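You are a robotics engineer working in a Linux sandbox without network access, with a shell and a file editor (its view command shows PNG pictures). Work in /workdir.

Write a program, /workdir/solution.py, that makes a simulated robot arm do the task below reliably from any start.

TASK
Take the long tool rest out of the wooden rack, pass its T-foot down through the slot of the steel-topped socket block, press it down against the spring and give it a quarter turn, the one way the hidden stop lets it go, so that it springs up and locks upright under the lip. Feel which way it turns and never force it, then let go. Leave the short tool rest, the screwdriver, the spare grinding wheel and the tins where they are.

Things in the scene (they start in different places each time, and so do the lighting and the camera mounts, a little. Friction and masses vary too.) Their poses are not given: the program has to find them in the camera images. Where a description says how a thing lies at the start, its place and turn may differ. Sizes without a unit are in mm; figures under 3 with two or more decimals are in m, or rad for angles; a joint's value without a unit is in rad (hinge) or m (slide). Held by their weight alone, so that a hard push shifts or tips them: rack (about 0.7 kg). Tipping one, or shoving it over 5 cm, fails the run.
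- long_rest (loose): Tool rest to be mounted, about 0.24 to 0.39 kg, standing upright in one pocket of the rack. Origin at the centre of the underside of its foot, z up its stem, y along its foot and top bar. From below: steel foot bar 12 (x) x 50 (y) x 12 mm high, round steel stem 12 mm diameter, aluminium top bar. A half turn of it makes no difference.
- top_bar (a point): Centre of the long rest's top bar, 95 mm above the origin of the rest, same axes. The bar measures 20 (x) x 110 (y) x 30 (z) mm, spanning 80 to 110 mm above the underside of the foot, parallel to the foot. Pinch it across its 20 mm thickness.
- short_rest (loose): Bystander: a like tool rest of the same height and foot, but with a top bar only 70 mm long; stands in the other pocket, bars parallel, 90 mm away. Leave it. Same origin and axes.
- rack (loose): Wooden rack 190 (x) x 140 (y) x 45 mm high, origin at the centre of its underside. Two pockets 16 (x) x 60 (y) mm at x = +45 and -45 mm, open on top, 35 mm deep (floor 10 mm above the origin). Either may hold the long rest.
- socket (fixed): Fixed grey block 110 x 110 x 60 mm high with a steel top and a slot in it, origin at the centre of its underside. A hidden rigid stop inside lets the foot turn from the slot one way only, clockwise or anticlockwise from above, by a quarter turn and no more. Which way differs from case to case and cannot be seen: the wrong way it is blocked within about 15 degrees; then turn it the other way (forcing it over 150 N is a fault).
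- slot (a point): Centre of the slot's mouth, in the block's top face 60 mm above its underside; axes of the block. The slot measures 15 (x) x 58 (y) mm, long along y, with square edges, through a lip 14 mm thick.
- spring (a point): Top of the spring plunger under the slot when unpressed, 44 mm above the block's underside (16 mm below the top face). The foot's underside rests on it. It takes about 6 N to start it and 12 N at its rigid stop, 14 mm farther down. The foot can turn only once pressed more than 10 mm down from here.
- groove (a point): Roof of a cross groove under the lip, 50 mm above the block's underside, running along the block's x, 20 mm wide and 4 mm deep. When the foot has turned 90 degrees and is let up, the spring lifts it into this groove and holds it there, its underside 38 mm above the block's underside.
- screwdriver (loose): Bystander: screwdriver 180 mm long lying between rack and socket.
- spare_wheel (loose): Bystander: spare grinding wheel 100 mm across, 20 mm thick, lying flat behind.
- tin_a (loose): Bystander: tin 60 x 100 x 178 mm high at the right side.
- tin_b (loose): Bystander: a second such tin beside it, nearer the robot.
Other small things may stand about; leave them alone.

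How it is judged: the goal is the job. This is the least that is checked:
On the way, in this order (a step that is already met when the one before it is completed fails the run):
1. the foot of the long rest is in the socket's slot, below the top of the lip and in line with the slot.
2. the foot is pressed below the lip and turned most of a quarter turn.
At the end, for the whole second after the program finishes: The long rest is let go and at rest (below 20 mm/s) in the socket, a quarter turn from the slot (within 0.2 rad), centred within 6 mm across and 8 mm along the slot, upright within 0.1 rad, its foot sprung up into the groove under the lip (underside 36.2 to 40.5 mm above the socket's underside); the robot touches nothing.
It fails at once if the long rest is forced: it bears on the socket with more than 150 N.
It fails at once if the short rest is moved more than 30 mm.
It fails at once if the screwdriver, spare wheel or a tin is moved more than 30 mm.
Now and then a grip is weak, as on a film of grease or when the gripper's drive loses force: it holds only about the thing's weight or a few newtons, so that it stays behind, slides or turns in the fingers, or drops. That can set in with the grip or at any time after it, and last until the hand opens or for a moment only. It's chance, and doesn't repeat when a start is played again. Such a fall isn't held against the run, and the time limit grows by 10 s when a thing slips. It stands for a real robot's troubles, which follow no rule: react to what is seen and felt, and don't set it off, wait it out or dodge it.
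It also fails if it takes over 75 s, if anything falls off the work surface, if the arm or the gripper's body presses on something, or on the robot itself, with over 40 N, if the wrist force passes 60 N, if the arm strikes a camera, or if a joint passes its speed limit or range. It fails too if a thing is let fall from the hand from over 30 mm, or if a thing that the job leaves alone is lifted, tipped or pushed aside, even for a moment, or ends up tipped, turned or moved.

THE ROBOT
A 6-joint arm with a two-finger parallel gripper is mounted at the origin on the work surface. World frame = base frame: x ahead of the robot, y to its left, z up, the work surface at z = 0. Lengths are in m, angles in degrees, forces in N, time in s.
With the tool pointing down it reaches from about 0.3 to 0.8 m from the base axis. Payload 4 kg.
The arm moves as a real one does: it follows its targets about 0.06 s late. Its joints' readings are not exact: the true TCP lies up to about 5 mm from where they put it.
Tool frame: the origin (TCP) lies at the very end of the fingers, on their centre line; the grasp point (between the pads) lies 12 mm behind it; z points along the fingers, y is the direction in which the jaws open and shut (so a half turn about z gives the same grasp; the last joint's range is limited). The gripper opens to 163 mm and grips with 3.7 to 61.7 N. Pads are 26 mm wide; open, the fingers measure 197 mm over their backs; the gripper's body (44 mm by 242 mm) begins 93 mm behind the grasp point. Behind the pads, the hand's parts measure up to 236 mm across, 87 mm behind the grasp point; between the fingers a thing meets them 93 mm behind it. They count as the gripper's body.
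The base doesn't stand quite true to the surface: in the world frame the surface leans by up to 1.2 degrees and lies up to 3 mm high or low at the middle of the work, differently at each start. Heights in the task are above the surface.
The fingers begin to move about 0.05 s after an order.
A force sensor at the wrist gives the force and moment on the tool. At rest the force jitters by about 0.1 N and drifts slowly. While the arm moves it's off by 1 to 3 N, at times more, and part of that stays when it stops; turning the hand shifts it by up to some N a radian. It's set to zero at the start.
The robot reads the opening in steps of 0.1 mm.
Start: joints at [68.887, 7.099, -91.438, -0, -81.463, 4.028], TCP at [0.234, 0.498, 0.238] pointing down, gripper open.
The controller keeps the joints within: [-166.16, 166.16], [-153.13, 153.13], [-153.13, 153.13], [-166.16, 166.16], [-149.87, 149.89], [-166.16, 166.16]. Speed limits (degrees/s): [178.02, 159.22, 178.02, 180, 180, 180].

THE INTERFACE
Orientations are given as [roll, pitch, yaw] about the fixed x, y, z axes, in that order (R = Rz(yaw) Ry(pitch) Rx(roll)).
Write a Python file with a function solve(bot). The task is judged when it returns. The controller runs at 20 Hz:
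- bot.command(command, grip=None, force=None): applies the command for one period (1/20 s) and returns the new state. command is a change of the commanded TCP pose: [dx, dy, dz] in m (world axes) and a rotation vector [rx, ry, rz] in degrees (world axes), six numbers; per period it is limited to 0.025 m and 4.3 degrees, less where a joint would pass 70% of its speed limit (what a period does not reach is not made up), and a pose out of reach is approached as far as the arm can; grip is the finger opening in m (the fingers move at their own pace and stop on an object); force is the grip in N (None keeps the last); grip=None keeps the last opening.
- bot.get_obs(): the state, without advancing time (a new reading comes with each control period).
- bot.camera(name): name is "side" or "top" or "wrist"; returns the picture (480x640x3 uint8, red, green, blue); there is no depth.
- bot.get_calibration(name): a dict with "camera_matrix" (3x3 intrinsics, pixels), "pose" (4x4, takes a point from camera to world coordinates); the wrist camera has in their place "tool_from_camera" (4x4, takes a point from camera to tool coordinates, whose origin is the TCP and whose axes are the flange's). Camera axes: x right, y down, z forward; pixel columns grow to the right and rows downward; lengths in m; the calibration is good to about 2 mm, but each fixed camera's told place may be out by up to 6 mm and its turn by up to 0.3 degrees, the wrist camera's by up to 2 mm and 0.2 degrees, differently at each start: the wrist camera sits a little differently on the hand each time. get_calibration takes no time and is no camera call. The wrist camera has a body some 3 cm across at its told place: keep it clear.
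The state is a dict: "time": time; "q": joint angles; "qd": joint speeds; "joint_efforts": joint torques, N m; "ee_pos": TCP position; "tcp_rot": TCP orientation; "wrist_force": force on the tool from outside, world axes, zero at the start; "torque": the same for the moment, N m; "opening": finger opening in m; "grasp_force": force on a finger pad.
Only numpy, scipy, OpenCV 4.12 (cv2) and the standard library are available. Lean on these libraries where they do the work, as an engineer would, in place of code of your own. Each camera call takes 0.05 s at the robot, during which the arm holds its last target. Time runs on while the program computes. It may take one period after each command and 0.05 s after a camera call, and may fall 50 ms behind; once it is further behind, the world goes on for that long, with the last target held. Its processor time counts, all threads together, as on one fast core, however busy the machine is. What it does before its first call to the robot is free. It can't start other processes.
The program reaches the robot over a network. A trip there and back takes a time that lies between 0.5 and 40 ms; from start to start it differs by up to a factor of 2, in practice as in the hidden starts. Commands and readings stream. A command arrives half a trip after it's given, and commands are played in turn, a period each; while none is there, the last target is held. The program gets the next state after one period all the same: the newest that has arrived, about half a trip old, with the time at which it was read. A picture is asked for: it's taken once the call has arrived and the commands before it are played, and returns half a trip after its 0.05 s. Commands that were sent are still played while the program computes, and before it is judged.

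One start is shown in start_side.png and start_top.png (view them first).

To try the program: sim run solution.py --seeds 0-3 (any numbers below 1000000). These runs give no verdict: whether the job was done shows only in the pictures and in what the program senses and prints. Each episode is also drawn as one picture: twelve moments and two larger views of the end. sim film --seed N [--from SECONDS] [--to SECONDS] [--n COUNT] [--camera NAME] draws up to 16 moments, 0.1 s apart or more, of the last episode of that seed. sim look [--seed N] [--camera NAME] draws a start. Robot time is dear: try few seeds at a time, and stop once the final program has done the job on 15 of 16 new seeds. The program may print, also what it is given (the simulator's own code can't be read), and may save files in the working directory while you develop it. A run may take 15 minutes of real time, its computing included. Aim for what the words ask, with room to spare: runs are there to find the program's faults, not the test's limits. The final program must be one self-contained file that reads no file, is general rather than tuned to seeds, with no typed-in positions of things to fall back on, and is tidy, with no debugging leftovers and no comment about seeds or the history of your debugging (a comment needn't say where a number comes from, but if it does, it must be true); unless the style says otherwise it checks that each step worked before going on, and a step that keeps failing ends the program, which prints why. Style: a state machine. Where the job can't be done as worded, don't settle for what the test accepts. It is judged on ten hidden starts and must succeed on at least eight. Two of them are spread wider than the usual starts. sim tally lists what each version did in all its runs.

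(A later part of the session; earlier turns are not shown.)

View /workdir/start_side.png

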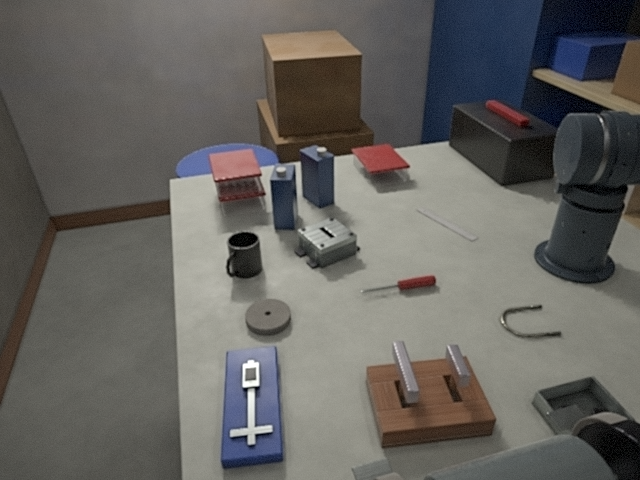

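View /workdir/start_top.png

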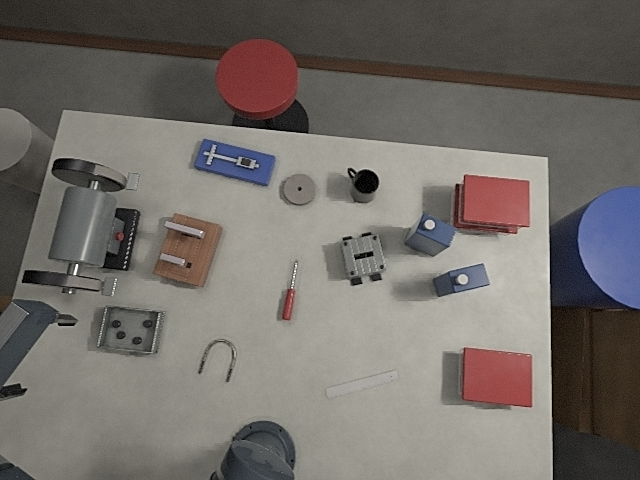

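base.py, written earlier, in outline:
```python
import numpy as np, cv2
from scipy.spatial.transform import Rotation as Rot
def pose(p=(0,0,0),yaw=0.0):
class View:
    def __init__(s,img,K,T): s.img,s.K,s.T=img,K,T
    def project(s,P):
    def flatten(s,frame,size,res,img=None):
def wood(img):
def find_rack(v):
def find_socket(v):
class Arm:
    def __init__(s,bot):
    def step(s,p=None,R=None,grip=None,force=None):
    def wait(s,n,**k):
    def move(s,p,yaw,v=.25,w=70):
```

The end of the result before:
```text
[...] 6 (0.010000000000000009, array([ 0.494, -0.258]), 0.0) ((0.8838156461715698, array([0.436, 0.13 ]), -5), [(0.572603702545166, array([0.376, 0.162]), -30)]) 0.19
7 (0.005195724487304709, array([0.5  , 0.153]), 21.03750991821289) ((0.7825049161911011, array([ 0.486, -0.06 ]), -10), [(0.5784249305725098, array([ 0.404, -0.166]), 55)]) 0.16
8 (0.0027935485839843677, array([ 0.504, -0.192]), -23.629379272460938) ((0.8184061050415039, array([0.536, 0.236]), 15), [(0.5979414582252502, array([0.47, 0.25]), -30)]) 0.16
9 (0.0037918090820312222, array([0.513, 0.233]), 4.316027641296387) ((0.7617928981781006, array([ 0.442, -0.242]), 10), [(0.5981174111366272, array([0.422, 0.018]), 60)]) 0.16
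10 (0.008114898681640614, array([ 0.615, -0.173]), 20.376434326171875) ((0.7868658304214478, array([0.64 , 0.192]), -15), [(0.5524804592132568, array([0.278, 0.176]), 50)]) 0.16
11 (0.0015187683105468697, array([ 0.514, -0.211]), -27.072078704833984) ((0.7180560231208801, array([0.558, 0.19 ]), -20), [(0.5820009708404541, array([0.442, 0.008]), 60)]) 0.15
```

```bash
cd /workdir; cat base.py > p2.py; cat >> p2.py <<'E'
import pickle
def solve(bot):
    a=Arm(bot);a.yaw=a.o['tcp_rot'][2]
    img=bot.camera('top');c=bot.get_calibration('top');v=View(img,c['camera_matrix'],c['pose'])
    _,rp,ra=find_rack(v);(_,sp,sa),_=find_socket(v)
    a.wait(2)
    vs=[]
    def look(tag):
        a.wait(8);d=a.look();d['tag']=tag;vs.append(d)
    a.move([*a.p[:2],.32],a.yaw)
    a.move([*sp,.30],sa+90,v=.35)
    a.move([*sp,.17],sa+90);look('s')
    a.move([*sp,.20],sa+90);look('s')
    a.move([*sp,.20],sa);look('s')
    a.move([*sp,.20],sa-90);look('s')
    a.move([*sp,.17],sa-90);look('s')
    a.move([*rp,.22],ra-90);look('r')
    e=np.array([np.cos(np.radians(ra)),np.sin(np.radians(ra))])
    for s in(1,-1):
        a.move([*(rp+s*.045*e),.17],ra-90);look('r')
    a.move([*rp,.22],ra-90)
    a.wait(20,grip=0.0);look('f')
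    k=f'{sp[0]*1000:.0f}'
    pickle.dump(dict(vs=vs,log=a.log,sp=sp,sa=sa,rp=rp,ra=ra),open(f'/workdir/d/e{k}.pkl','wb'));print(k)
E
sim run p2.py --seeds 3-5; cat > v3.py <<'E'
import pickle,glob,cv2,numpy as np
r=[]
for f in sorted(glob.glob('d/e*.pkl')):
    d=pickle.load(open(f,'rb'));r.append(np.hstack([d['vs'][i]['img'][...,::-1] for i in (0,5,6)]))
cv2.imwrite('m.png',np.vstack(r))
E
python3 v3.py
```

View /workdir/m.png

```text
seed 3: ran (18.99 s, 0.2 s of it while the program computed)
  peaks (forces smoothed over 0.04 s; joint_speed as a share of its limit): {'wrist_N': 1.71, 'joint_speed': 0.38}
  printed:
    556
seed 4: ran (18.61 s, 0.25 s of it while the program computed)
  peaks (forces smoothed over 0.04 s; joint_speed as a share of its limit): {'wrist_N': 1.65, 'joint_speed': 0.38}
  printed:
    582
seed 5: ran (20.34 s, 0.12 s of it while the program computed)
  peaks (forces smoothed over 0.04 s; joint_speed as a share of its limit): {'wrist_N': 1.72, 'joint_speed': 0.38}
  printed:
    432
seed 3 drawn, picture: /workdir/pics/film_16_3.png
seed 4 drawn, picture: /workdir/pics/film_16_4.png
seed 5 drawn, picture: /workdir/pics/film_16_5.png
3 run
```

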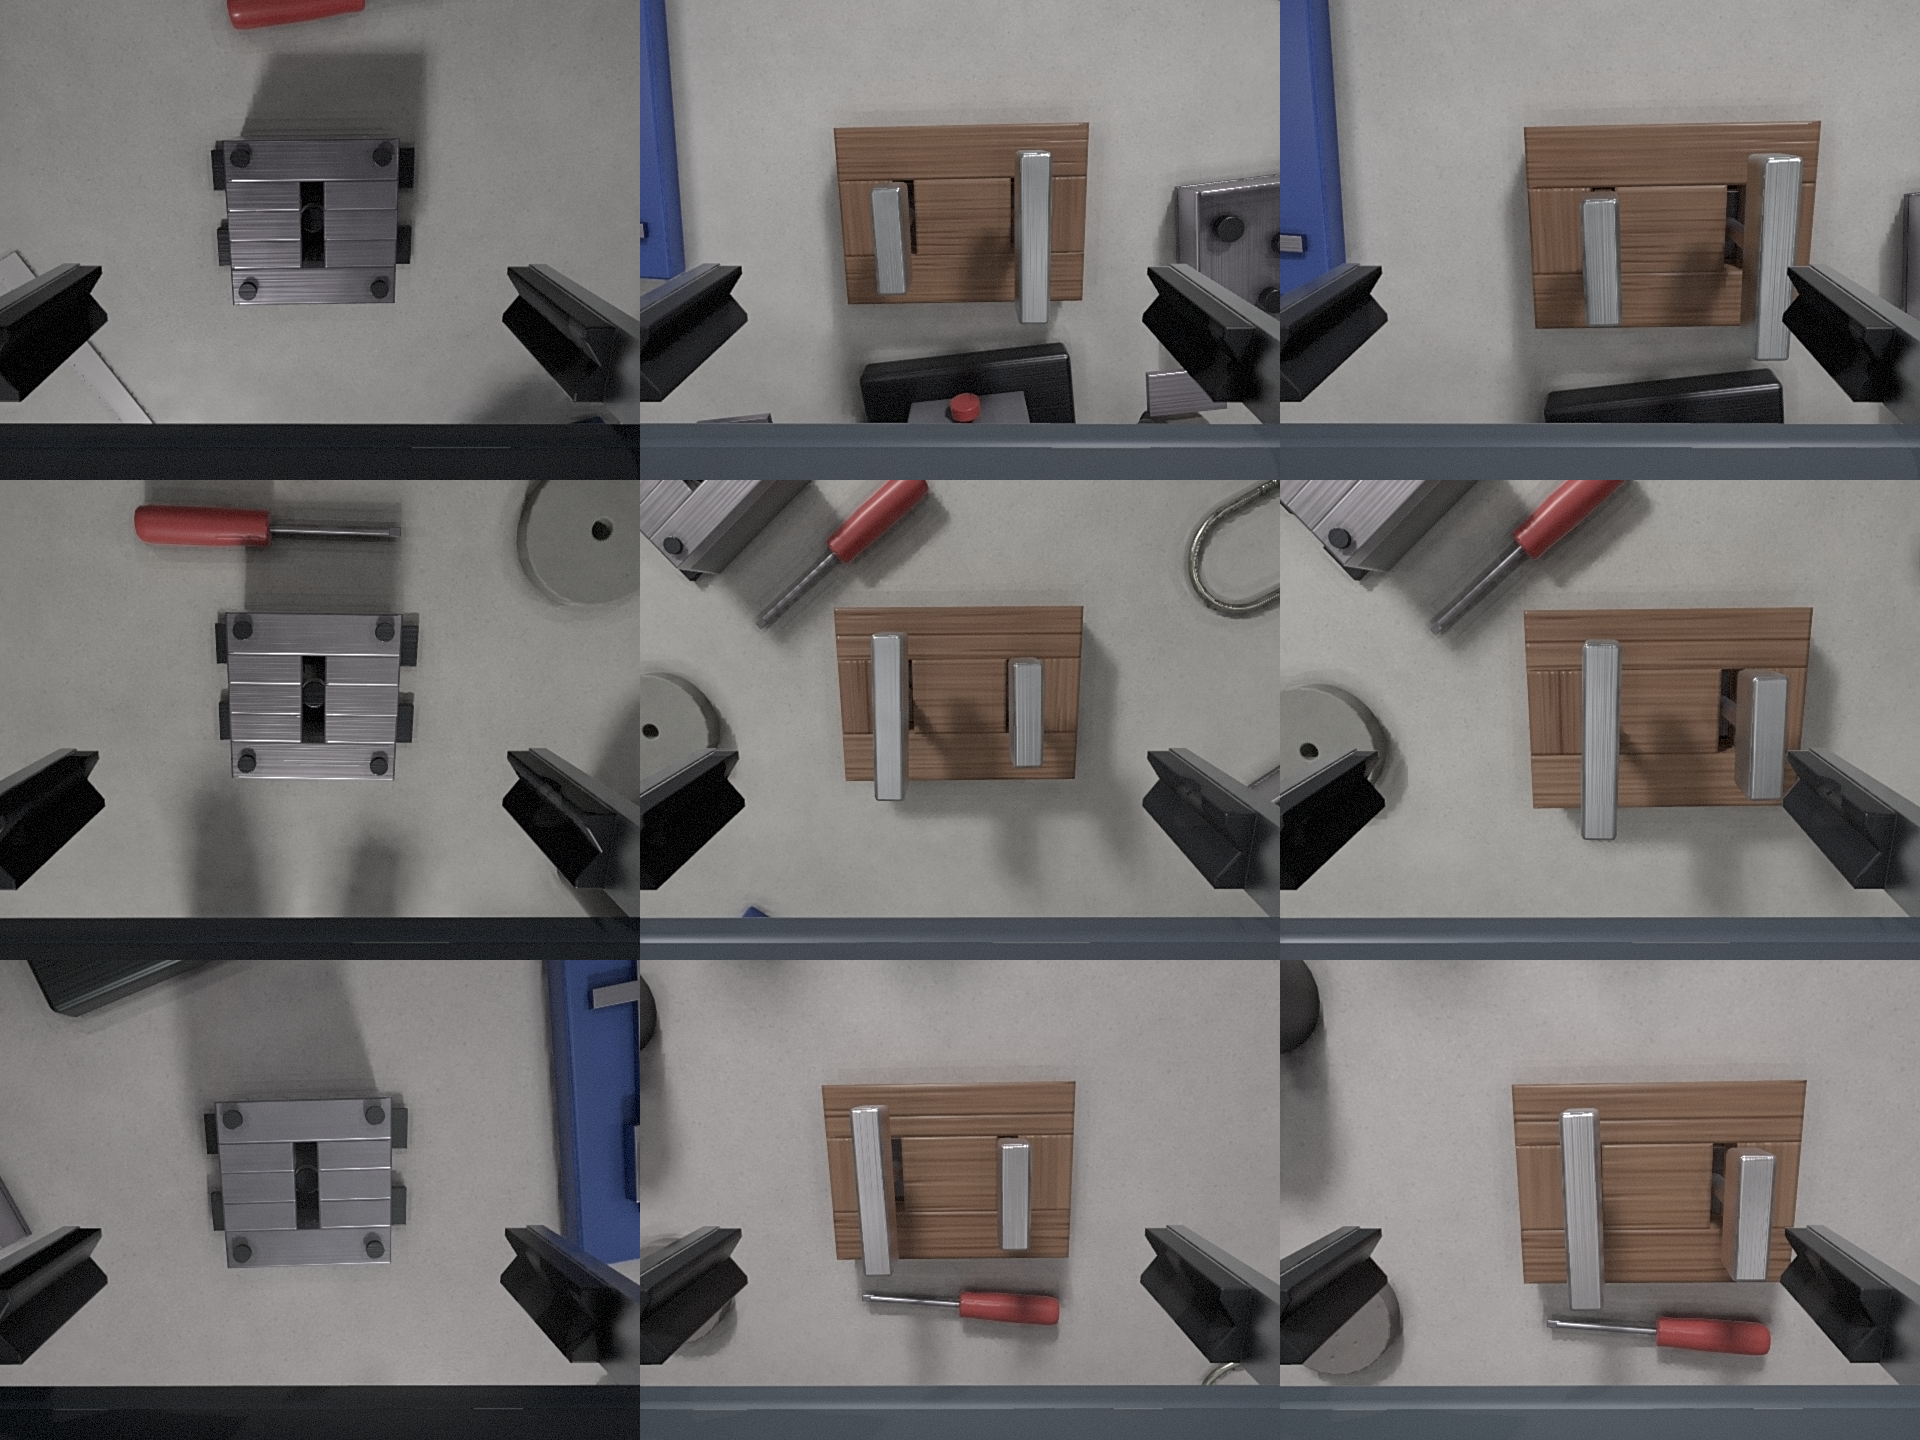

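```bash
cd /workdir; cat > v3.py <<'E'
import pickle,glob,cv2,numpy as np
from base import *
r=[]
for f in sorted(glob.glob('d/e*.pkl')):
    d=pickle.load(open(f,'rb'));V=[View(v['img'],v['K'],v['T']) for v in d['vs']]
    row=[V[i].flatten(pose([*d['sp'],.06],d['sa']),(.14,.14),.0003)[:466,:466,::-1] for i in (0,2,4)]
    row.append(cv2.resize(d['vs'][-1]['img'][200:433,200:433,::-1],(466,466)))
    r.append(np.hstack(row))
cv2.imwrite('m.png',np.vstack(r))
np.set_printoptions(precision=4,suppress=True,linewidth=200)
for o in d['log'][::8]: print(round(o['time'],2),(o['ee_pos']-o['cp'])*1000,(o['tcp_rot']-o['cR']+180)%360-180,o['wrist_force'].round(2),o['torque'].round(3),o['opening'],o['q'].round(1))
E
python3 v3.py
```

View /workdir/m.png

```text
0.29 [0.0141 0.0329 0.0411] [ 0.     -0.005   0.0003] [-0.1  -0.09 -0.19] [-0.004  0.006 -0.004] 0.163308 [ 68.9   7.1 -91.4   0.  -81.5   4. ]
0.69 [ -0.0421  -0.1132 -16.8258] [ 0.0038 -0.0154  0.0003] [-0.38 -0.39  1.07] [ 0.008 -0.009  0.002] 0.163308 [ 68.9   6.3 -87.    0.  -86.7   4. ]
1.09 [-11.2428   6.7177   2.1596] [ 0.0103 -0.1638  0.1286] [0.23 1.53 1.64] [0.026 0.059 0.005] 0.163308 [ 67.8   6.1 -83.3   0.  -90.5   2.5]
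1.49 [-22.9262   8.7805   0.9838] [ 0.0398  0.2471 -0.1772] [ 1.13  0.33 -4.02] [0.004 0.018 0.006] 0.163308 [ 57.9   6.6 -83.4   0.  -90.2  -8.4]
1.89 [-23.6874   9.5708   0.8787] [ 0.089   0.1966 -0.3082] [ 2.66  0.49 -0.06] [-0.006 -0.012  0.014] 0.163308 [ 44.4  12.1 -78.1   0.  -90.1 -23.6]
2.29 [-13.2628   5.226   -0.3944] [ 0.0706  0.0959 -0.2958] [ 0.76  0.71 -0.16] [-0.014 -0.044  0.01 ] 0.163308 [ 34.2  20.7 -68.5   0.  -90.9 -35.2]
2.69 [ 0.5531 -0.7287  9.782 ] [ 0.0123  0.0107 -0.0751] [-0.1  -0.03  1.33] [0.    0.039 0.   ] 0.163308 [ 31.3  24.3 -64.2   0.  -91.5 -38.6]
3.09 [-0.0702 -1.1016 19.5533] [-0.1037 -0.1337 -0.0672] [-0.3  -0.49 -1.93] [-0.008 -0.004  0.   ] 0.163308 [ 31.3  24.7 -72.5   0.  -82.6 -38.6]
3.49 [-0.572 -1.408 -0.586] [ 0.0844  0.1014 -0.0662] [0.64 0.05 0.16] [ 0.012 -0.021  0.01 ] 0.163308 [ 31.3  26.3 -76.2   0.  -77.7 -38.6]
3.97 [ 0.2474 -0.0584 -9.6927] [-0.0016 -0.0069 -0.0037] [ 0.33 -0.56 -1.66] [ 0.016 -0.04  -0.004] 0.163308 [ 31.4  26.3 -75.9   0.  -77.8 -38.6]
4.37 [2.0637 1.2024 4.1371] [-0.2791 -0.354   0.0094] [ 0.33 -0.16 -0.31] [-0.001 -0.004  0.006] 0.163308 [ 31.4  25.3 -73.6   0.  -80.7 -38.6]
4.83 [0.2628 0.1062 0.671 ] [-0.0376 -0.0539  1.4482] [0.85 0.26 0.79] [ 0.003 -0.008  0.008] 0.163308 [ 31.4  25.4 -73.8   0.  -80.8 -37.4]
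5.23 [0.217  0.0743 0.5544] [-0.0182 -0.0509  4.0633] [ 0.77  0.   -1.22] [ 0.004 -0.    -0.009] 0.163308 [ 31.4  25.4 -73.8   0.  -80.8 -22.4]
5.63 [0.2133 0.0793 0.5493] [ 0.0062 -0.0537  4.9986] [0.6  1.5  0.29] [ 0.035 -0.004 -0.017] 0.163308 [ 31.4  25.4 -73.8   0.  -80.8   3.1]
6.03 [0.2123 0.0756 0.5498] [ 0.0289 -0.0451  4.2539] [ 0.48  0.72 -0.47] [ 0.051 -0.009 -0.028] 0.163308 [ 31.4  25.4 -73.8   0.  -80.8  29.7]
6.43 [0.2123 0.0795 0.5498] [ 0.0419 -0.0339  1.8336] [-0.27  1.8  -0.91] [ 0.064 -0.008 -0.03 ] 0.163308 [ 31.4  25.4 -73.8   0.  -80.8  48. ]
6.83 [0.0601 0.3578 0.5218] [ 0.0418 -0.0297  0.0087] [ 0.65  1.9  -0.04] [ 0.061 -0.014 -0.015] 0.163308 [ 31.4  25.4 -73.8   0.  -80.8  51.4]
7.31 [-0.2291  0.185   0.0843] [-0.0078  0.0096  1.82  ] [1.7  2.09 0.56] [ 0.061 -0.022 -0.023] 0.163308 [ 31.4  25.4 -73.8   0.  -80.8  53.7]
7.71 [-0.2253  0.1829  0.0843] [-0.0098  0.0065  4.2317] [2.19 2.19 1.15] [ 0.072 -0.038 -0.033] 0.163308 [ 31.4  25.4 -73.8   0.  -80.8  70.5]
8.11 [-0.3439  0.1108 -0.005 ] [-0.0405 -0.0019  4.9664] [ 1.    2.06 -0.64] [ 0.069 -0.044 -0.043] 0.163308 [ 31.4  25.4 -73.8   0.  -80.8  96.6]
8.51 [-0.4579  0.0312 -0.2514] [-0.0679 -0.0404  4.0237] [ 0.21  2.36 -0.74] [ 0.072 -0.08  -0.048] 0.163308 [ 31.4  25.4 -73.8   0.  -80.8 122.7]
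8.91 [-0.5231 -0.0019 -0.3377] [-0.0651 -0.0708  1.4023] [2.85 2.58 0.14] [ 0.059 -0.075 -0.038] 0.163308 [ 31.4  25.4 -73.8   0.  -80.8 139.3]
9.31 [-0.5258 -0.0054 -0.3417] [-0.0628 -0.0742  0.0012] [2.43 1.76 0.18] [ 0.064 -0.078 -0.031] 0.163308 [ 31.4  25.4 -73.8   0.  -80.8 141.4]
9.78 [0.4921 0.62   8.8708] [0.0464 0.0624 0.0015] [2.65 1.29 1.39] [ 0.069 -0.083 -0.039] 0.163308 [ 31.4  26.  -75.3   0.  -78.6 141.4]
10.18 [-1.3441 -0.5023 -2.5778] [-0.2036 -0.2514  0.0016] [2.32 1.64 0.36] [ 0.071 -0.076 -0.035] 0.163308 [ 31.4  26.5 -76.1   0.  -77.7 141.4]
10.65 [ 1.739  10.0761  0.5837] [ 0.0829  0.1033 -0.0549] [ 1.83  1.48 -0.28] [ 0.084 -0.079 -0.03 ] 0.163308 [ 30.7  25.  -77.4   0.  -77.4 140.1]
11.05 [ 2.4701 13.7101 -0.8778] [ 0.0102  0.0137 -0.433 ] [1.6  4.11 0.89] [ 0.077 -0.079 -0.038] 0.163308 [ 26.4  19.4 -83.9   0.  -76.7 134.1]
11.45 [ 2.9625 16.9705 -1.0559] [ 0.052   0.0389 -0.5388] [ 3.5   3.91 -0.77] [ 0.073 -0.075 -0.03 ] 0.163308 [ 19.5  12.3 -91.2   0.  -76.4 124.4]
11.85 [ 4.0855 16.9563 -0.8617] [ 0.2932  0.0984 -0.5491] [1.88 0.63 0.74] [ 0.064 -0.059 -0.032] 0.163308 [ 10.5   6.3 -96.5  -0.  -76.8 112.3]
12.25 [ 3.4062 13.2029 -0.4241] [ 0.3259  0.0377 -0.4848] [ 3.02  3.71 -0.8 ] [ 0.059 -0.062 -0.025] 0.163308 [  1.2   3.  -98.8  -0.  -77.8 100.2]
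12.65 [ 1.1762  6.1566 -0.6708] [ 0.1932 -0.0162 -0.3257] [3.25 2.25 0.28] [ 0.04  -0.068 -0.03 ] 0.163308 [ -5.6   2.1 -99.1  -0.  -78.6  91.5]
13.05 [-0.0131 -0.3073  1.0707] [ 0.1191 -0.0451 -0.0263] [2.05 2.13 0.4 ] [ 0.075 -0.062 -0.03 ] 0.163308 [ -7.6   2.1 -98.7  -0.  -79.1  88.9]
13.52 [-9.1786  0.6814 11.0475] [-0.0006 -0.0431 -0.023 ] [1.1  2.12 1.65] [ 0.087  0.062 -0.038] 0.163308 [ -7.6   2.7 -98.5  -0.  -78.9  88.9]
13.92 [-1.3916 -1.0343 -4.8246] [-0.6264 -0.0301 -0.0675] [ 2.75  1.99 -1.2 ] [ 0.067 -0.118 -0.033] 0.163308 [ -7.6  11.7 -94.8  -0.  -74.2  88.9]
14.39 [ 8.3559 -1.0433  2.9109] [ 0.288  -0.0476  0.0018] [3.34 1.86 0.29] [ 0.055 -0.149 -0.037] 0.163308 [ -7.5  10.8 -94.9  -0.  -74.   89. ]
14.79 [9.1707 0.3147 1.7109] [ 0.1396 -0.0448  0.0776] [ 1.16  1.3  -0.36] [ 0.083  0.011 -0.03 ] 0.163308 [  -7.4   -1.4 -107.9   -0.   -73.3   88.9]
15.19 [-0.2735  0.8657 -1.7937] [-0.2366 -0.0367  0.0831] [ 2.36  1.96 -0.61] [ 0.071 -0.07  -0.035] 0.163308 [  -7.5   -2.7 -109.6   -0.   -73.3   88.8]
15.66 [ -8.8741   0.5446 -10.2222] [ 0.1008 -0.0451  0.0129] [ 2.25  0.99 -0.67] [ 0.066 -0.092 -0.03 ] 0.163308 [  -7.6    0.4 -102.5   -0.   -77.    88.8]
16.06 [-0.2251 -0.7335 -0.4893] [-0.0542 -0.0423 -0.0567] [ 1.62  1.71 -0.05] [ 0.07  -0.055 -0.032] 0.12586 [ -7.6   2.3 -98.7  -0.  -79.1  88.9]
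16.46 [-0.3552 -0.7102  0.1616] [-0.0115 -0.0431 -0.0763] [ 1.77  1.79 -0.21] [ 0.06  -0.057 -0.034] 0.04712 [ -7.6   2.2 -98.7  -0.  -79.1  88.9]
16.86 [-0.2406 -0.0121  0.158 ] [-0.0175 -0.0426 -0.0054] [2.31 2.12 0.02] [ 0.069 -0.065 -0.033] 0.000496 [ -7.5   2.2 -98.7  -0.  -79.1  88.9]
```

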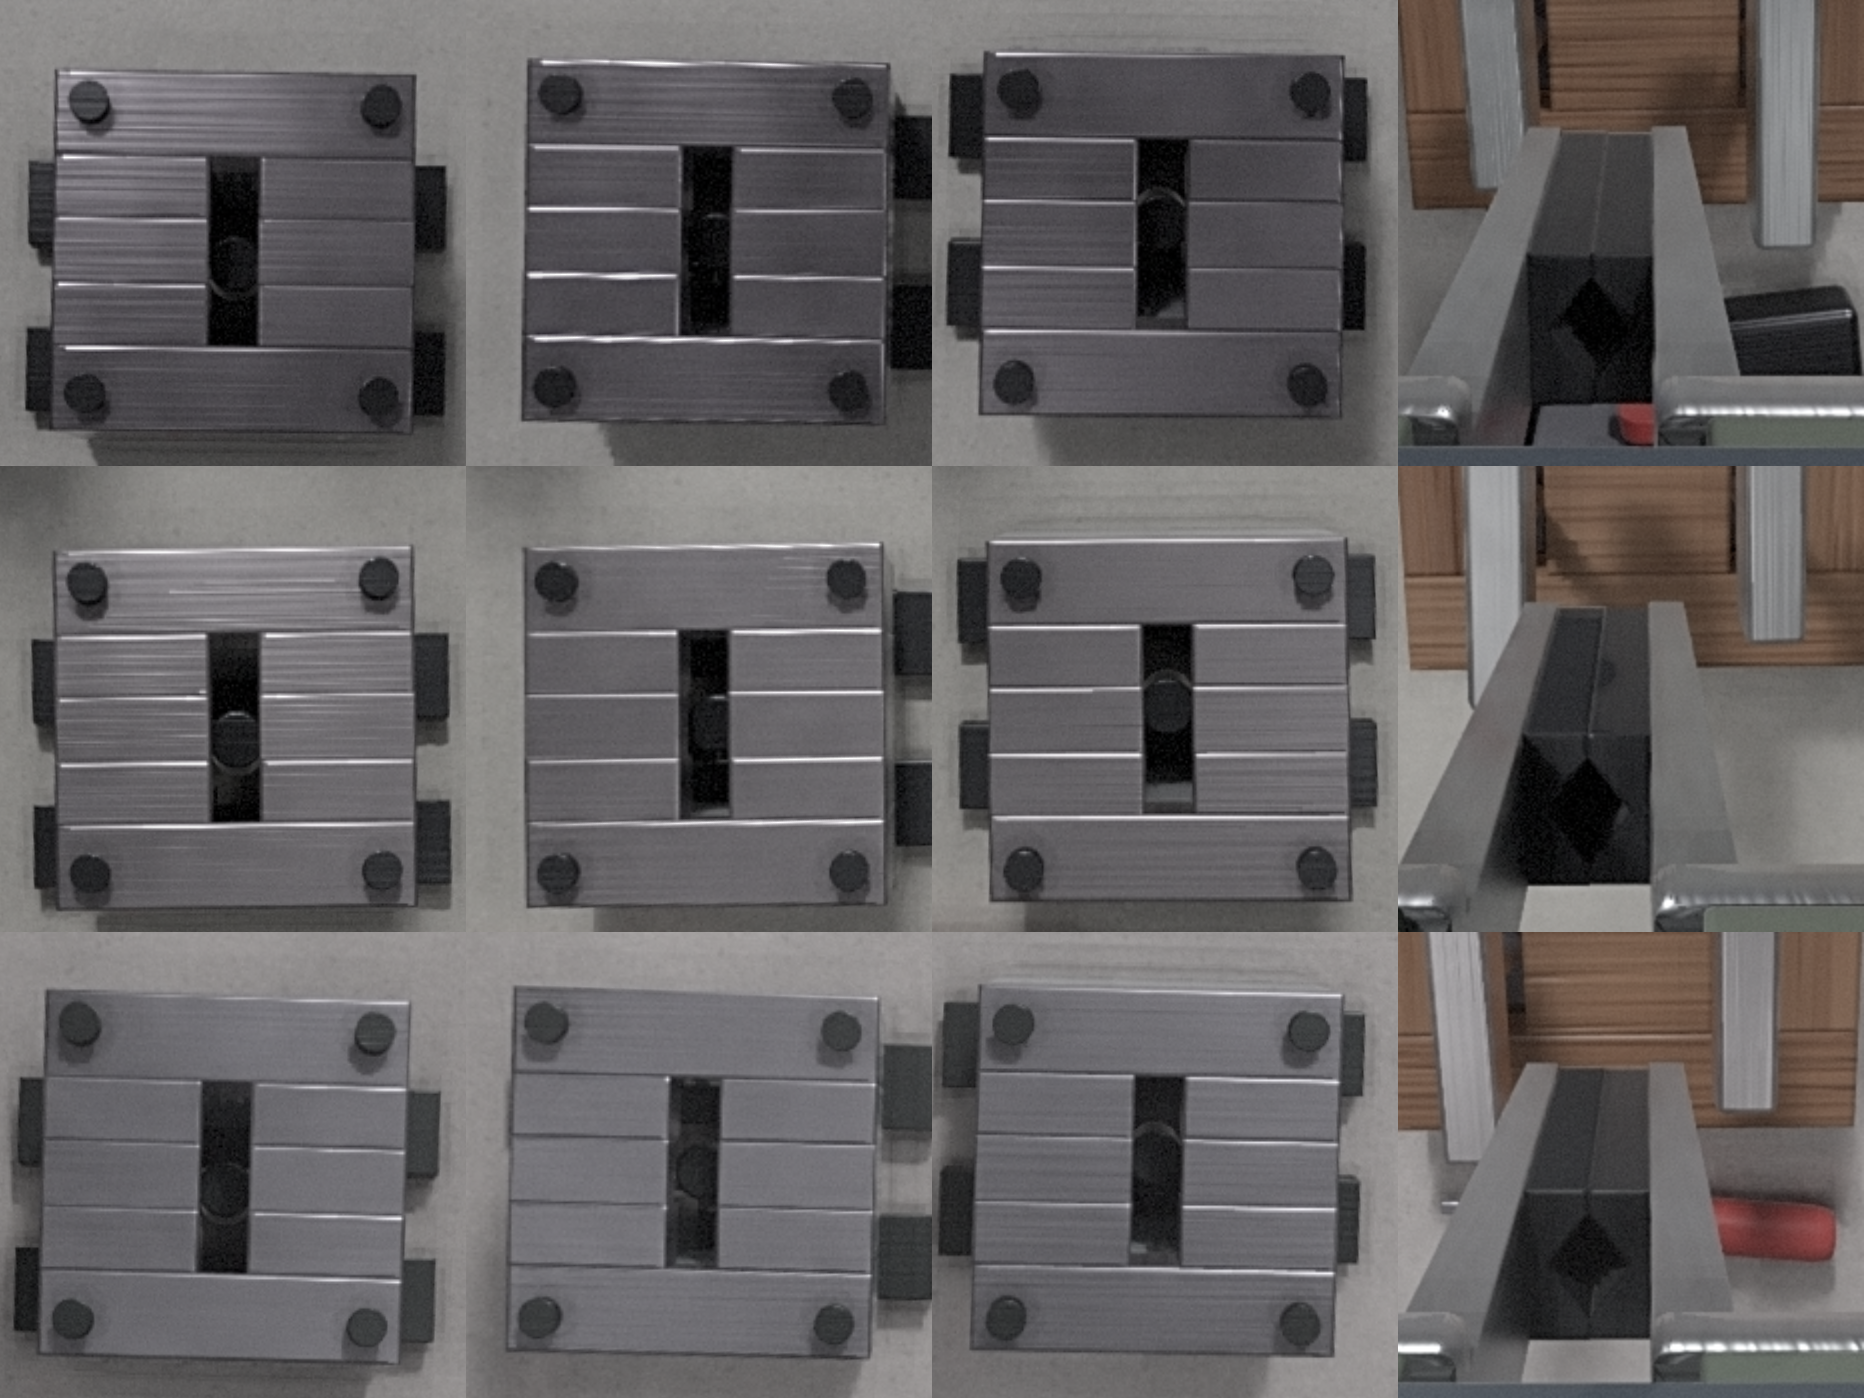

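```bash
cd /workdir; cat > fit.py <<'E'
from base import *
from scipy.optimize import least_squares
from scipy.ndimage import gaussian_filter1d
def nudge(x):
    T=np.eye(4);T[:3,3]=x[:3];T[:3,:3]=Rot.from_rotvec(x[3:6]).as_matrix();return T
def app(T,P): return P@T[:3,:3].T+T[:3,3]
def outline(w,l,pol=0,step=.008,z=0):
    out=[]
    for n,half,span in(((1,0),w/2,l),((-1,0),w/2,l),((0,1),l/2,w),((0,-1),l/2,w)):
        k=max(2,int((span-.004)/step));t=np.array([-n[1],n[0]])
        for s in (np.arange(k)+.5)/k-.5:
            out.append([*(np.array(n)*half+t*s*(span-.004)),z,*n,pol])
    return np.array(out)
def edges(v,T,M,reach):
    P=M[:,:3];N=np.c_[M[:,3:5],0*M[:,0]];A=np.cross([0,0,1],N)
    s=np.arange(-reach-.001,reach+.00101,.0002);a=np.linspace(-.003,.003,9)
    G=P[:,None,None]+s[None,:,None,None]*N[:,None,None]+a[None,None,:,None]*A[:,None,None]
    uv=v.project(app(T,G)).astype(np.float32).reshape(len(P),-1,2)
    pr=cv2.remap(v.img.astype(np.float32),uv,None,cv2.INTER_LINEAR).reshape(len(P),len(s),len(a),3).mean(2)
    g=gaussian_filter1d(np.log(pr+20),2,axis=1,order=1)
    st=np.where(M[:,5:6]!=0,g.mean(2)*M[:,5:6],np.sqrt((g**2).mean(2)))[:,5:-5];s=s[5:-5]
    i=st.argmax(1);ok=(i>0)&(i<len(s)-1)&(st.max(1)>.01)
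    return v.project(app(T,P+s[i,None]*N)),ok
def dist(v,T,M,uv):
    P=M[:,:3];A=np.c_[-M[:,4],M[:,3],0*M[:,0]]
    a=v.project(app(T,P));d=v.project(app(T,P+.001*A))-a;d/=np.linalg.norm(d,axis=1)[:,None]
    e=uv-a;return e[:,0]*d[:,1]-e[:,1]*d[:,0]
def fit(views,T0,M,sig,reaches=(.005,.003,.0015)):
    x=np.zeros(8);sig=np.array(sig,float)
    def sh(v,x):
        T=v.T.copy();T[:3,3]+=v.tool[:3,:2]@x[6:8];return View(v.img,v.K,T)
    for r in reaches:
        E=[edges(sh(v,x),T0@nudge(x),M,r) for v in views]
        def res(u):
            x=u*sig;return np.concatenate([dist(sh(v,x),T0@nudge(x),M[ok],uv[ok]) for v,(uv,ok) in zip(views,E)]+[u*.5])
        u=least_squares(res,x/sig,loss='soft_l1' if r==reaches[0] else 'cauchy',f_scale=.7,max_nfev=15).x;x=u*sig
    return T0@nudge(x),x[6:],res(u)[:-8],E
if __name__=='__main__':
  import pickle,glob,time
  np.set_printoptions(precision=2,suppress=True,linewidth=200)
  def show(T):return (T[:3,3]*1000,Rot.from_matrix(T[:3,:3]).as_euler('zyx',degrees=True))
  for f in sorted(glob.glob('d/e*.pkl')):
    d=pickle.load(open(f,'rb'));V=[View(v['img'],v['K'],v['T']) for v in d['vs']]
    for v,w in zip(V,d['vs']):v.tool=w['tool']
    M=np.r_[outline(.015,.058,1,.005),outline(.11,.11)]
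    T0=pose([*d['sp'],.06],d['sa'])
    for idx in([0,1,2,3,4],[0],[1],[2],[3],[4],[0,4],[1,3],[1,2]):
        t=time.time();c=.002 if len(idx)>1 else 1e-6
        T,cam,r,E=fit([V[i] for i in idx],T0,M,[.01,.01,.01,.015,.015,.1,c,c],(.008,.004,.002,.0015))
        if len(idx)==5:Ts=T;cs=cam;print(len(r),[np.median(dist(V[0],T,M,E[0][0])[m]).round(2) for m in (M[:,5]==1,M[:,5]==0)])
        print(idx,*show(T),cam*1000,np.median(abs(r)).round(2),(abs(r)<1).sum()/len(M)/len(idx),round(time.time()-t,2))
    for i in(5,6,7):
        V[i].T[:3,3]+=V[i].tool[:3,:2]@cs
        T,cam,r,E=fit([V[i]],pose([*d['rp'],.045],d['ra']),outline(.19,.14),[.01,.01,.01,.015,.015,.1,1e-6,1e-6],(.01,.006,.003,.0015))
        print('rack',*show(T),np.median(abs(r)).round(2),(abs(r)<1).sum(),'in sock',app(np.linalg.inv(Ts),T[:3,3])*1000)
E
python3 fit.py
```

```text
379 [np.float64(0.02), np.float64(-0.2)]
[0, 1, 2, 3, 4] [ 431.95 -160.66   53.95] [-9.49  0.25  0.71] [-1.02 -0.38] 0.47 0.8052631578947368 0.23
[0] [ 432.62 -160.13   54.26] [-9.32 -0.79  1.  ] [-0. -0.] 0.39 0.8947368421052632 0.05
[1] [ 432.11 -159.53   53.88] [-9.42 -0.26  0.63] [-0.  0.] 0.4 0.9736842105263158 0.05
[2] [ 432.81 -160.88   52.27] [-9.37  2.05  1.34] [-0.  0.] 0.4 0.868421052631579 0.07
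[3] [ 431.15 -161.31   54.01] [-9.77 -0.65 -0.03] [ 0. -0.] 0.35 0.8157894736842105 0.05
[4] [ 431.55 -161.43   53.57] [-9.57 -0.21 -0.54] [0. 0.] 0.46 0.7763157894736842 0.06
[0, 4] [ 432.05 -160.82   53.93] [-9.45 -0.29  0.45] [-0.79 -0.44] 0.45 0.8289473684210527 0.08
[1, 3] [ 431.64 -160.35   53.59] [-9.44 -0.02  0.06] [-0.89 -0.31] 0.4 0.875 0.09
[1, 2] [ 432.06 -160.63   53.54] [-9.37  0.8   0.6 ] [-0.96  0.06] 0.37 0.868421052631579 0.11
rack [538.38 336.37  49.38] [-5.51  0.48  1.19] 0.11 76 in sock [ 23.04 507.7  -10.23]
rack [538.54 336.16  49.82] [-5.57  0.24  0.98] 0.14 65 in sock [ 23.23 507.52  -9.78]
rack [538.55 336.4   49.24] [-5.55  0.44  1.14] 0.12 78 in sock [ 23.21 507.75 -10.37]
378 [np.float64(0.29), np.float64(-0.3)]
[0, 1, 2, 3, 4] [ 555.74 -152.23   52.16] [ 4.38 -0.05 -0.44] [0.85 0.51] 0.41 0.8868421052631579 0.2
[0] [ 555.64 -153.32   52.49] [ 4.32 -0.27 -0.21] [-0.  0.] 0.17 0.8947368421052632 0.06
[1] [ 554.93 -152.98   52.56] [ 4.29 -0.2   0.43] [-0.  0.] 0.19 0.881578947368421 0.06
[2] [ 554.58 -151.53   50.52] [4.31 1.26 0.43] [0. 0.] 0.16 0.9473684210526315 0.05
[3] [ 555.89 -151.16   51.3 ] [ 4.34 -0.57 -0.27] [0. 0.] 0.35 0.9210526315789473 0.04
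[4] [ 556.35 -151.4    52.43] [ 4.34 -0.3  -0.54] [0. 0.] 0.41 0.8552631578947368 0.06
[0, 4] [ 555.99 -152.36   52.46] [ 4.32 -0.31 -0.39] [0.92 0.43] 0.19 0.8552631578947368 0.09
[1, 3] [ 555.37 -152.15   51.73] [ 4.34 -0.39 -0.44] [0.84 0.59] 0.22 0.9144736842105263 0.08
[1, 2] [ 555.59 -152.21   51.36] [4.34 0.7  0.22] [0.8  0.72] 0.32 0.9210526315789473 0.08
rack [502.69 103.27  41.48] [-36.35  -1.01   0.28] 0.13 77 in sock [-33.39 258.88  -8.7 ]
rack [502.84 102.93  41.5 ] [-36.33  -0.84   0.64] 0.16 71 in sock [-33.27 258.53  -8.68]
rack [503.15 103.04  41.57] [-36.35  -0.88   0.42] 0.14 70 in sock [-32.96 258.61  -8.61]
375 [np.float64(-0.05), np.float64(0.27)]
[0, 1, 2, 3, 4] [580.35 313.52  55.24] [-18.37   1.79   0.97] [0.54 0.2 ] 0.44 0.8131578947368421 0.19
[0] [580.1  313.17  55.11] [-18.52   2.19   1.39] [-0.  0.] 0.32 0.8947368421052632 0.06
[1] [579.53 312.83  54.08] [-18.49   2.68   1.48] [-0.  0.] 0.4 0.8947368421052632 0.05
[2] [580.03 313.86  55.2 ] [-17.8    1.94  -3.57] [0. 0.] 0.31 0.868421052631579 0.05
[3] [580.51 314.05  54.63] [-18.5    0.74   0.37] [ 0. -0.] 0.2 0.9210526315789473 0.04
[4] [580.98 314.16  55.68] [-18.58   0.38   0.26] [ 0. -0.] 0.17 0.881578947368421 0.04
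[0, 4] [580.55 313.71  55.2 ] [-18.31   1.36   1.04] [0.59 0.28] 0.21 0.8552631578947368 0.1
[1, 3] [580.02 313.5   54.27] [-18.32   1.6    1.06] [0.74 0.29] 0.39 0.9078947368421053 0.08
[1, 2] [579.83 313.02  54.09] [-18.46   3.13   1.32] [0.24 0.19] 0.39 0.8355263157894737 0.08
rack [ 507.22 -105.69   45.71] [-5.46  0.97  0.24] 0.14 68 in sock [  62.82 -420.96   -4.73]
rack [ 507.2  -106.35   45.84] [-5.55  0.77  0.32] 0.12 72 in sock [  63.01 -421.59   -4.59]
rack [ 507.46 -104.13   43.77] [-6.19 -0.02 -1.12] 0.36 53 in sock [  62.63 -419.41   -6.69]
```

```bash
cd /workdir; cat > v4.py <<'E'
from fit import *
import pickle,glob
r=[]
for f in sorted(glob.glob('d/e*.pkl'))[:2]:
    d=pickle.load(open(f,'rb'));V=[View(v['img'],v['K'],v['T']) for v in d['vs']]
    for v,w in zip(V,d['vs']):v.tool=w['tool']
    M=np.r_[outline(.015,.058,1,.005),outline(.11,.11)]
    T,cam,_,E=fit([V[0]],pose([*d['sp'],.06],d['sa']),M,[.01,.01,.01,.015,.015,.1,1e-6,1e-6],(.008,.004,.002,.0015))
    c=V[0].project(T[:3,3]).astype(int)-100
    im=cv2.resize(V[0].img[c[1]:c[1]+200,c[0]:c[0]+200,::-1],None,fx=5,fy=5,interpolation=cv2.INTER_NEAREST)
    im=cv2.convertScaleAbs(im,alpha=1.4)
    for p in V[0].project(app(T,M[:,:3])): cv2.circle(im,tuple(((p-c+.5)*5).astype(int)),1,(0,255,0),-1)
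    r.append(im)
cv2.imwrite('m.png',np.hstack(r))
E
python3 v4.py
```

View /workdir/m.png

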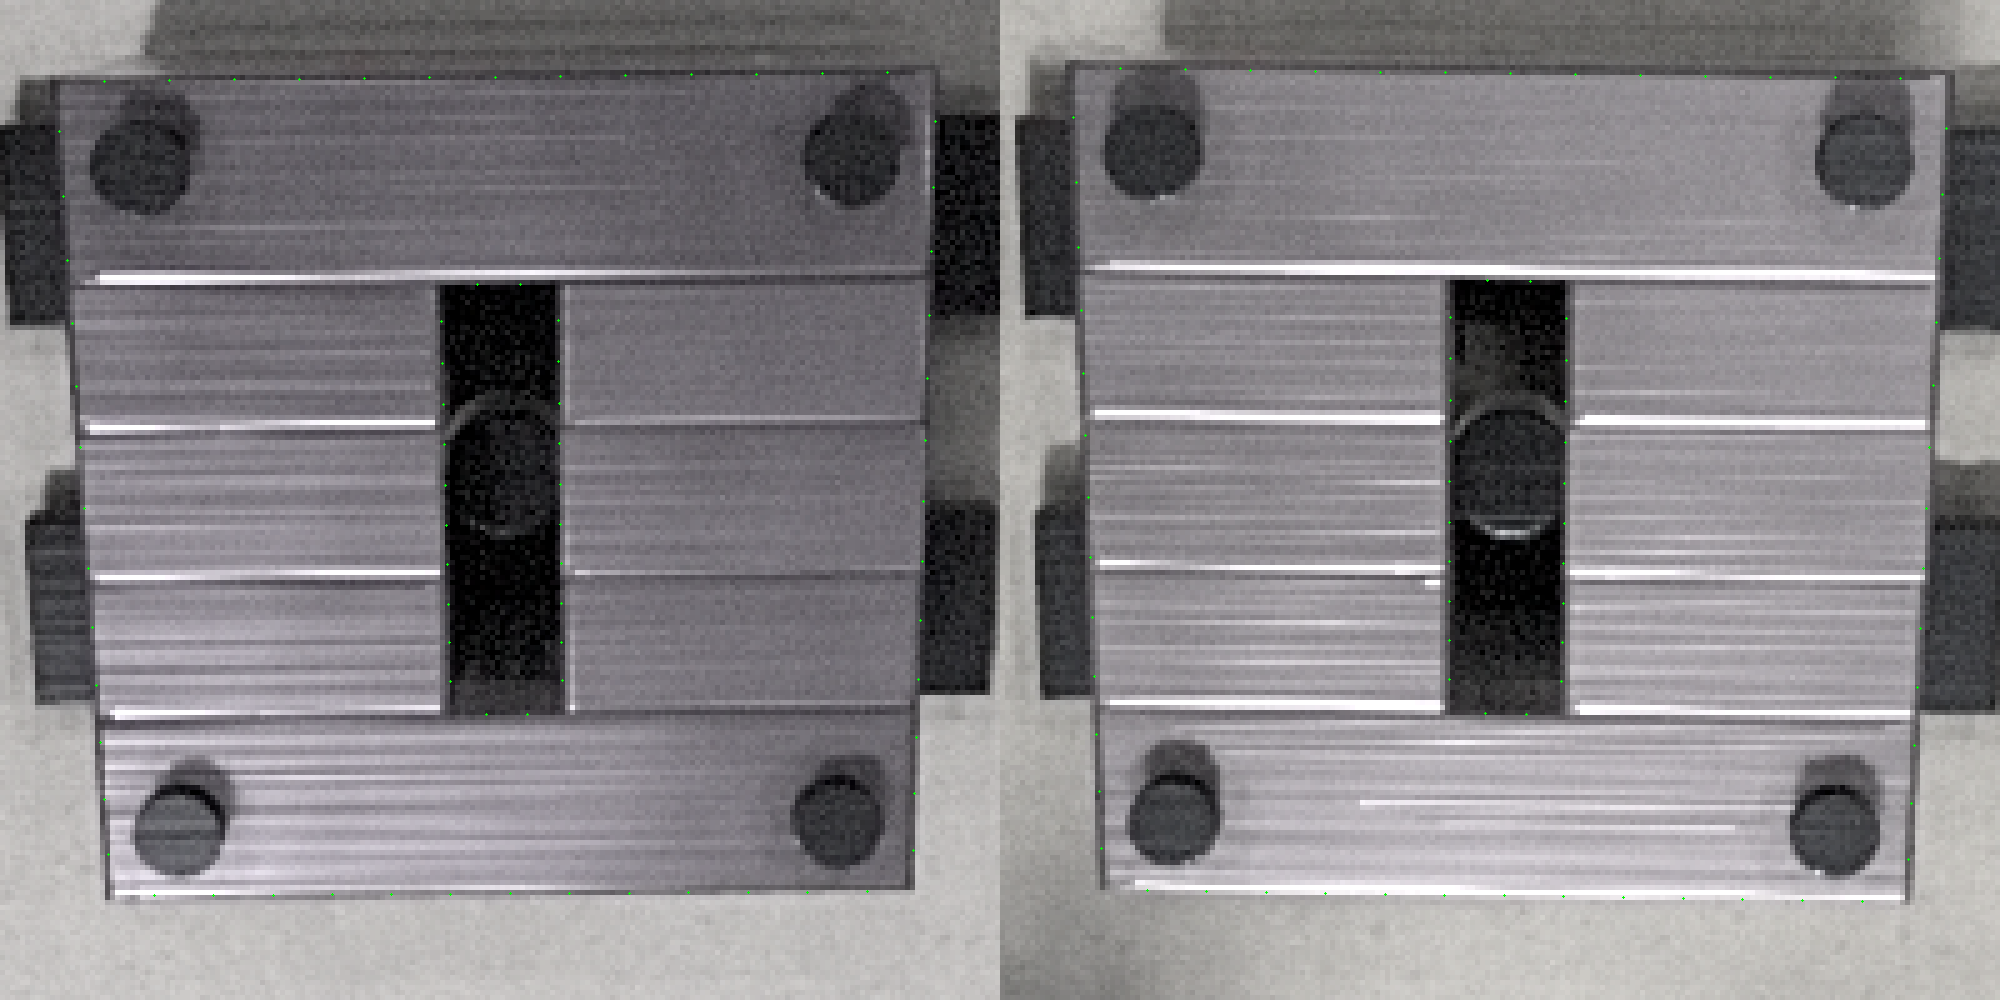

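```bash
cd /workdir; sed -i 's/outline(.11,.11)\]/outline(.11,.11,1)]/; s/for m in (M\[:,5\]==1,M\[:,5\]==0)/for m in (abs(M[:,:2]).max(1)<.04,abs(M[:,:2]).max(1)>.04)/' fit.py; python3 fit.py
```

```text
324 [np.float64(0.21), np.float64(-0.58)]
[0, 1, 2, 3, 4] [ 431.94 -160.42   55.25] [-9.39  0.46  0.11] [-1.21 -0.38] 0.43 0.6736842105263158 0.23
[0] [ 432.98 -159.25   58.47] [-9.43  0.62  1.98] [-0.  0.] 0.22 0.8026315789473685 0.06
[1] [ 432.43 -158.53   59.59] [-9.66 -1.74  4.56] [-0.  0.] 0.41 0.7368421052631579 0.06
[2] [ 432.56 -160.43   52.08] [-9.2   1.3   0.95] [0. 0.] 0.36 0.8289473684210527 0.05
[3] [ 430.92 -161.44   52.48] [-10.24  -1.01   2.76] [ 0. -0.] 0.38 0.75 0.06
[4] [ 431.3  -161.63   53.09] [-10.15  -0.77   2.79] [ 0. -0.] 0.41 0.7236842105263158 0.05
[0, 4] [ 432.13 -160.92   57.02] [-9.44  0.51  0.78] [-1.66 -0.44] 0.2 0.6907894736842105 0.08
[1, 3] [ 431.66 -160.61   56.38] [-9.4   0.74  0.66] [-1.68 -0.35] 0.28 0.7105263157894737 0.1
[1, 2] [ 432.01 -160.28   53.81] [-9.07  1.18 -0.87] [-1.02  0.13] 0.36 0.7763157894736842 0.08
rack [538.4  336.56  49.4 ] [-5.51  0.51  1.22] 0.11 76 in sock [ 24.02 507.68  -5.98]
rack [538.58 336.35  49.79] [-5.56  0.29  0.99] 0.14 65 in sock [ 24.22 507.5   -5.58]
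rack [538.59 336.59  49.26] [-5.53  0.48  1.15] 0.14 78 in sock [ 24.2  507.74  -6.11]
323 [np.float64(0.18), np.float64(-0.09)]
[0, 1, 2, 3, 4] [ 555.63 -151.67   53.9 ] [ 4.41 -0.35  0.85] [0.21 0.46] 0.39 0.7026315789473684 0.2
[0] [ 555.61 -151.75   58.19] [4.35 0.07 4.49] [-0. -0.] 0.22 0.7763157894736842 0.06
[1] [ 554.96 -151.14   61.27] [4.37 0.1  7.02] [-0. -0.] 0.36 0.7894736842105263 0.06
[2] [ 555.38 -151.12   53.75] [4.51 0.13 0.14] [-0.  0.] 0.33 0.8157894736842105 0.05
[3] [ 555.81 -151.63   56.46] [ 4.29 -1.35 -1.42] [ 0. -0.] 0.19 0.7894736842105263 0.04
[4] [ 556.27 -151.89   57.02] [ 4.37 -1.15 -1.56] [ 0. -0.] 0.19 0.7368421052631579 0.05
[0, 4] [ 555.93 -151.93   56.29] [ 4.36 -1.27 -0.98] [0.12 0.38] 0.2 0.6513157894736842 0.09
[1, 3] [ 555.33 -151.5    53.57] [ 4.42 -0.56  1.04] [0.14 0.51] 0.39 0.7368421052631579 0.09
[1, 2] [ 555.29 -151.73   53.65] [4.28 0.18 1.38] [-0.07  0.41] 0.33 0.7894736842105263 0.09
rack [503.11 103.76  41.49] [-36.36  -1.02   0.26] 0.12 77 in sock [-32.82 258.51 -15.87]
rack [503.27 103.41  41.49] [-36.32  -0.83   0.64] 0.15 71 in sock [-32.69 258.14 -15.87]
rack [503.59 103.51  41.63] [-36.36  -0.8    0.37] 0.15 70 in sock [-32.36 258.22 -15.73]
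314 [np.float64(0.06), np.float64(-0.72)]
[0, 1, 2, 3, 4] [580.5  313.94  57.36] [-18.28   2.11  -0.4 ] [-0.14  0.14] 0.42 0.6947368421052632 0.22
[0] [580.82 314.64  61.21] [-18.46   0.1    3.94] [-0.  0.] 0.19 0.75 0.06
[1] [580.22 314.25  60.21] [-18.44   0.79   3.63] [-0.  0.] 0.18 0.7763157894736842 0.06
[2] [580.73 313.49  57.92] [-18.23   2.37   0.05] [0. 0.] 0.15 0.9342105263157895 0.05
[3] [580.28 313.64  58.88] [-18.48   1.5   -2.53] [ 0. -0.] 0.17 0.6973684210526315 0.05
[4] [580.72 313.76  59.6 ] [-18.42   1.71  -2.36] [ 0. -0.] 0.15 0.6842105263157895 0.06
[0, 4] [580.75 314.19  56.6 ] [-18.37   1.27   0.04] [-0.09  0.27] 0.29 0.6907894736842105 0.12
[1, 3] [580.23 313.92  56.06] [-18.36   1.28  -0.08] [0.03 0.25] 0.32 0.6842105263157895 0.11
[1, 2] [580.   313.38  57.81] [-18.4    2.24   1.35] [-0.66  0.13] 0.18 0.8223684210526315 0.09
rack [ 507.32 -105.01   45.73] [-5.47  0.91  0.22] 0.14 68 in sock [  62.43 -420.49  -17.21]
rack [ 507.36 -105.69   45.85] [-5.54  0.8   0.32] 0.12 72 in sock [  62.68 -421.13  -17.08]
rack [ 507.42 -103.55   44.06] [-6.19 -0.06 -1.09] 0.3 53 in sock [  62.12 -419.04  -18.86]
```

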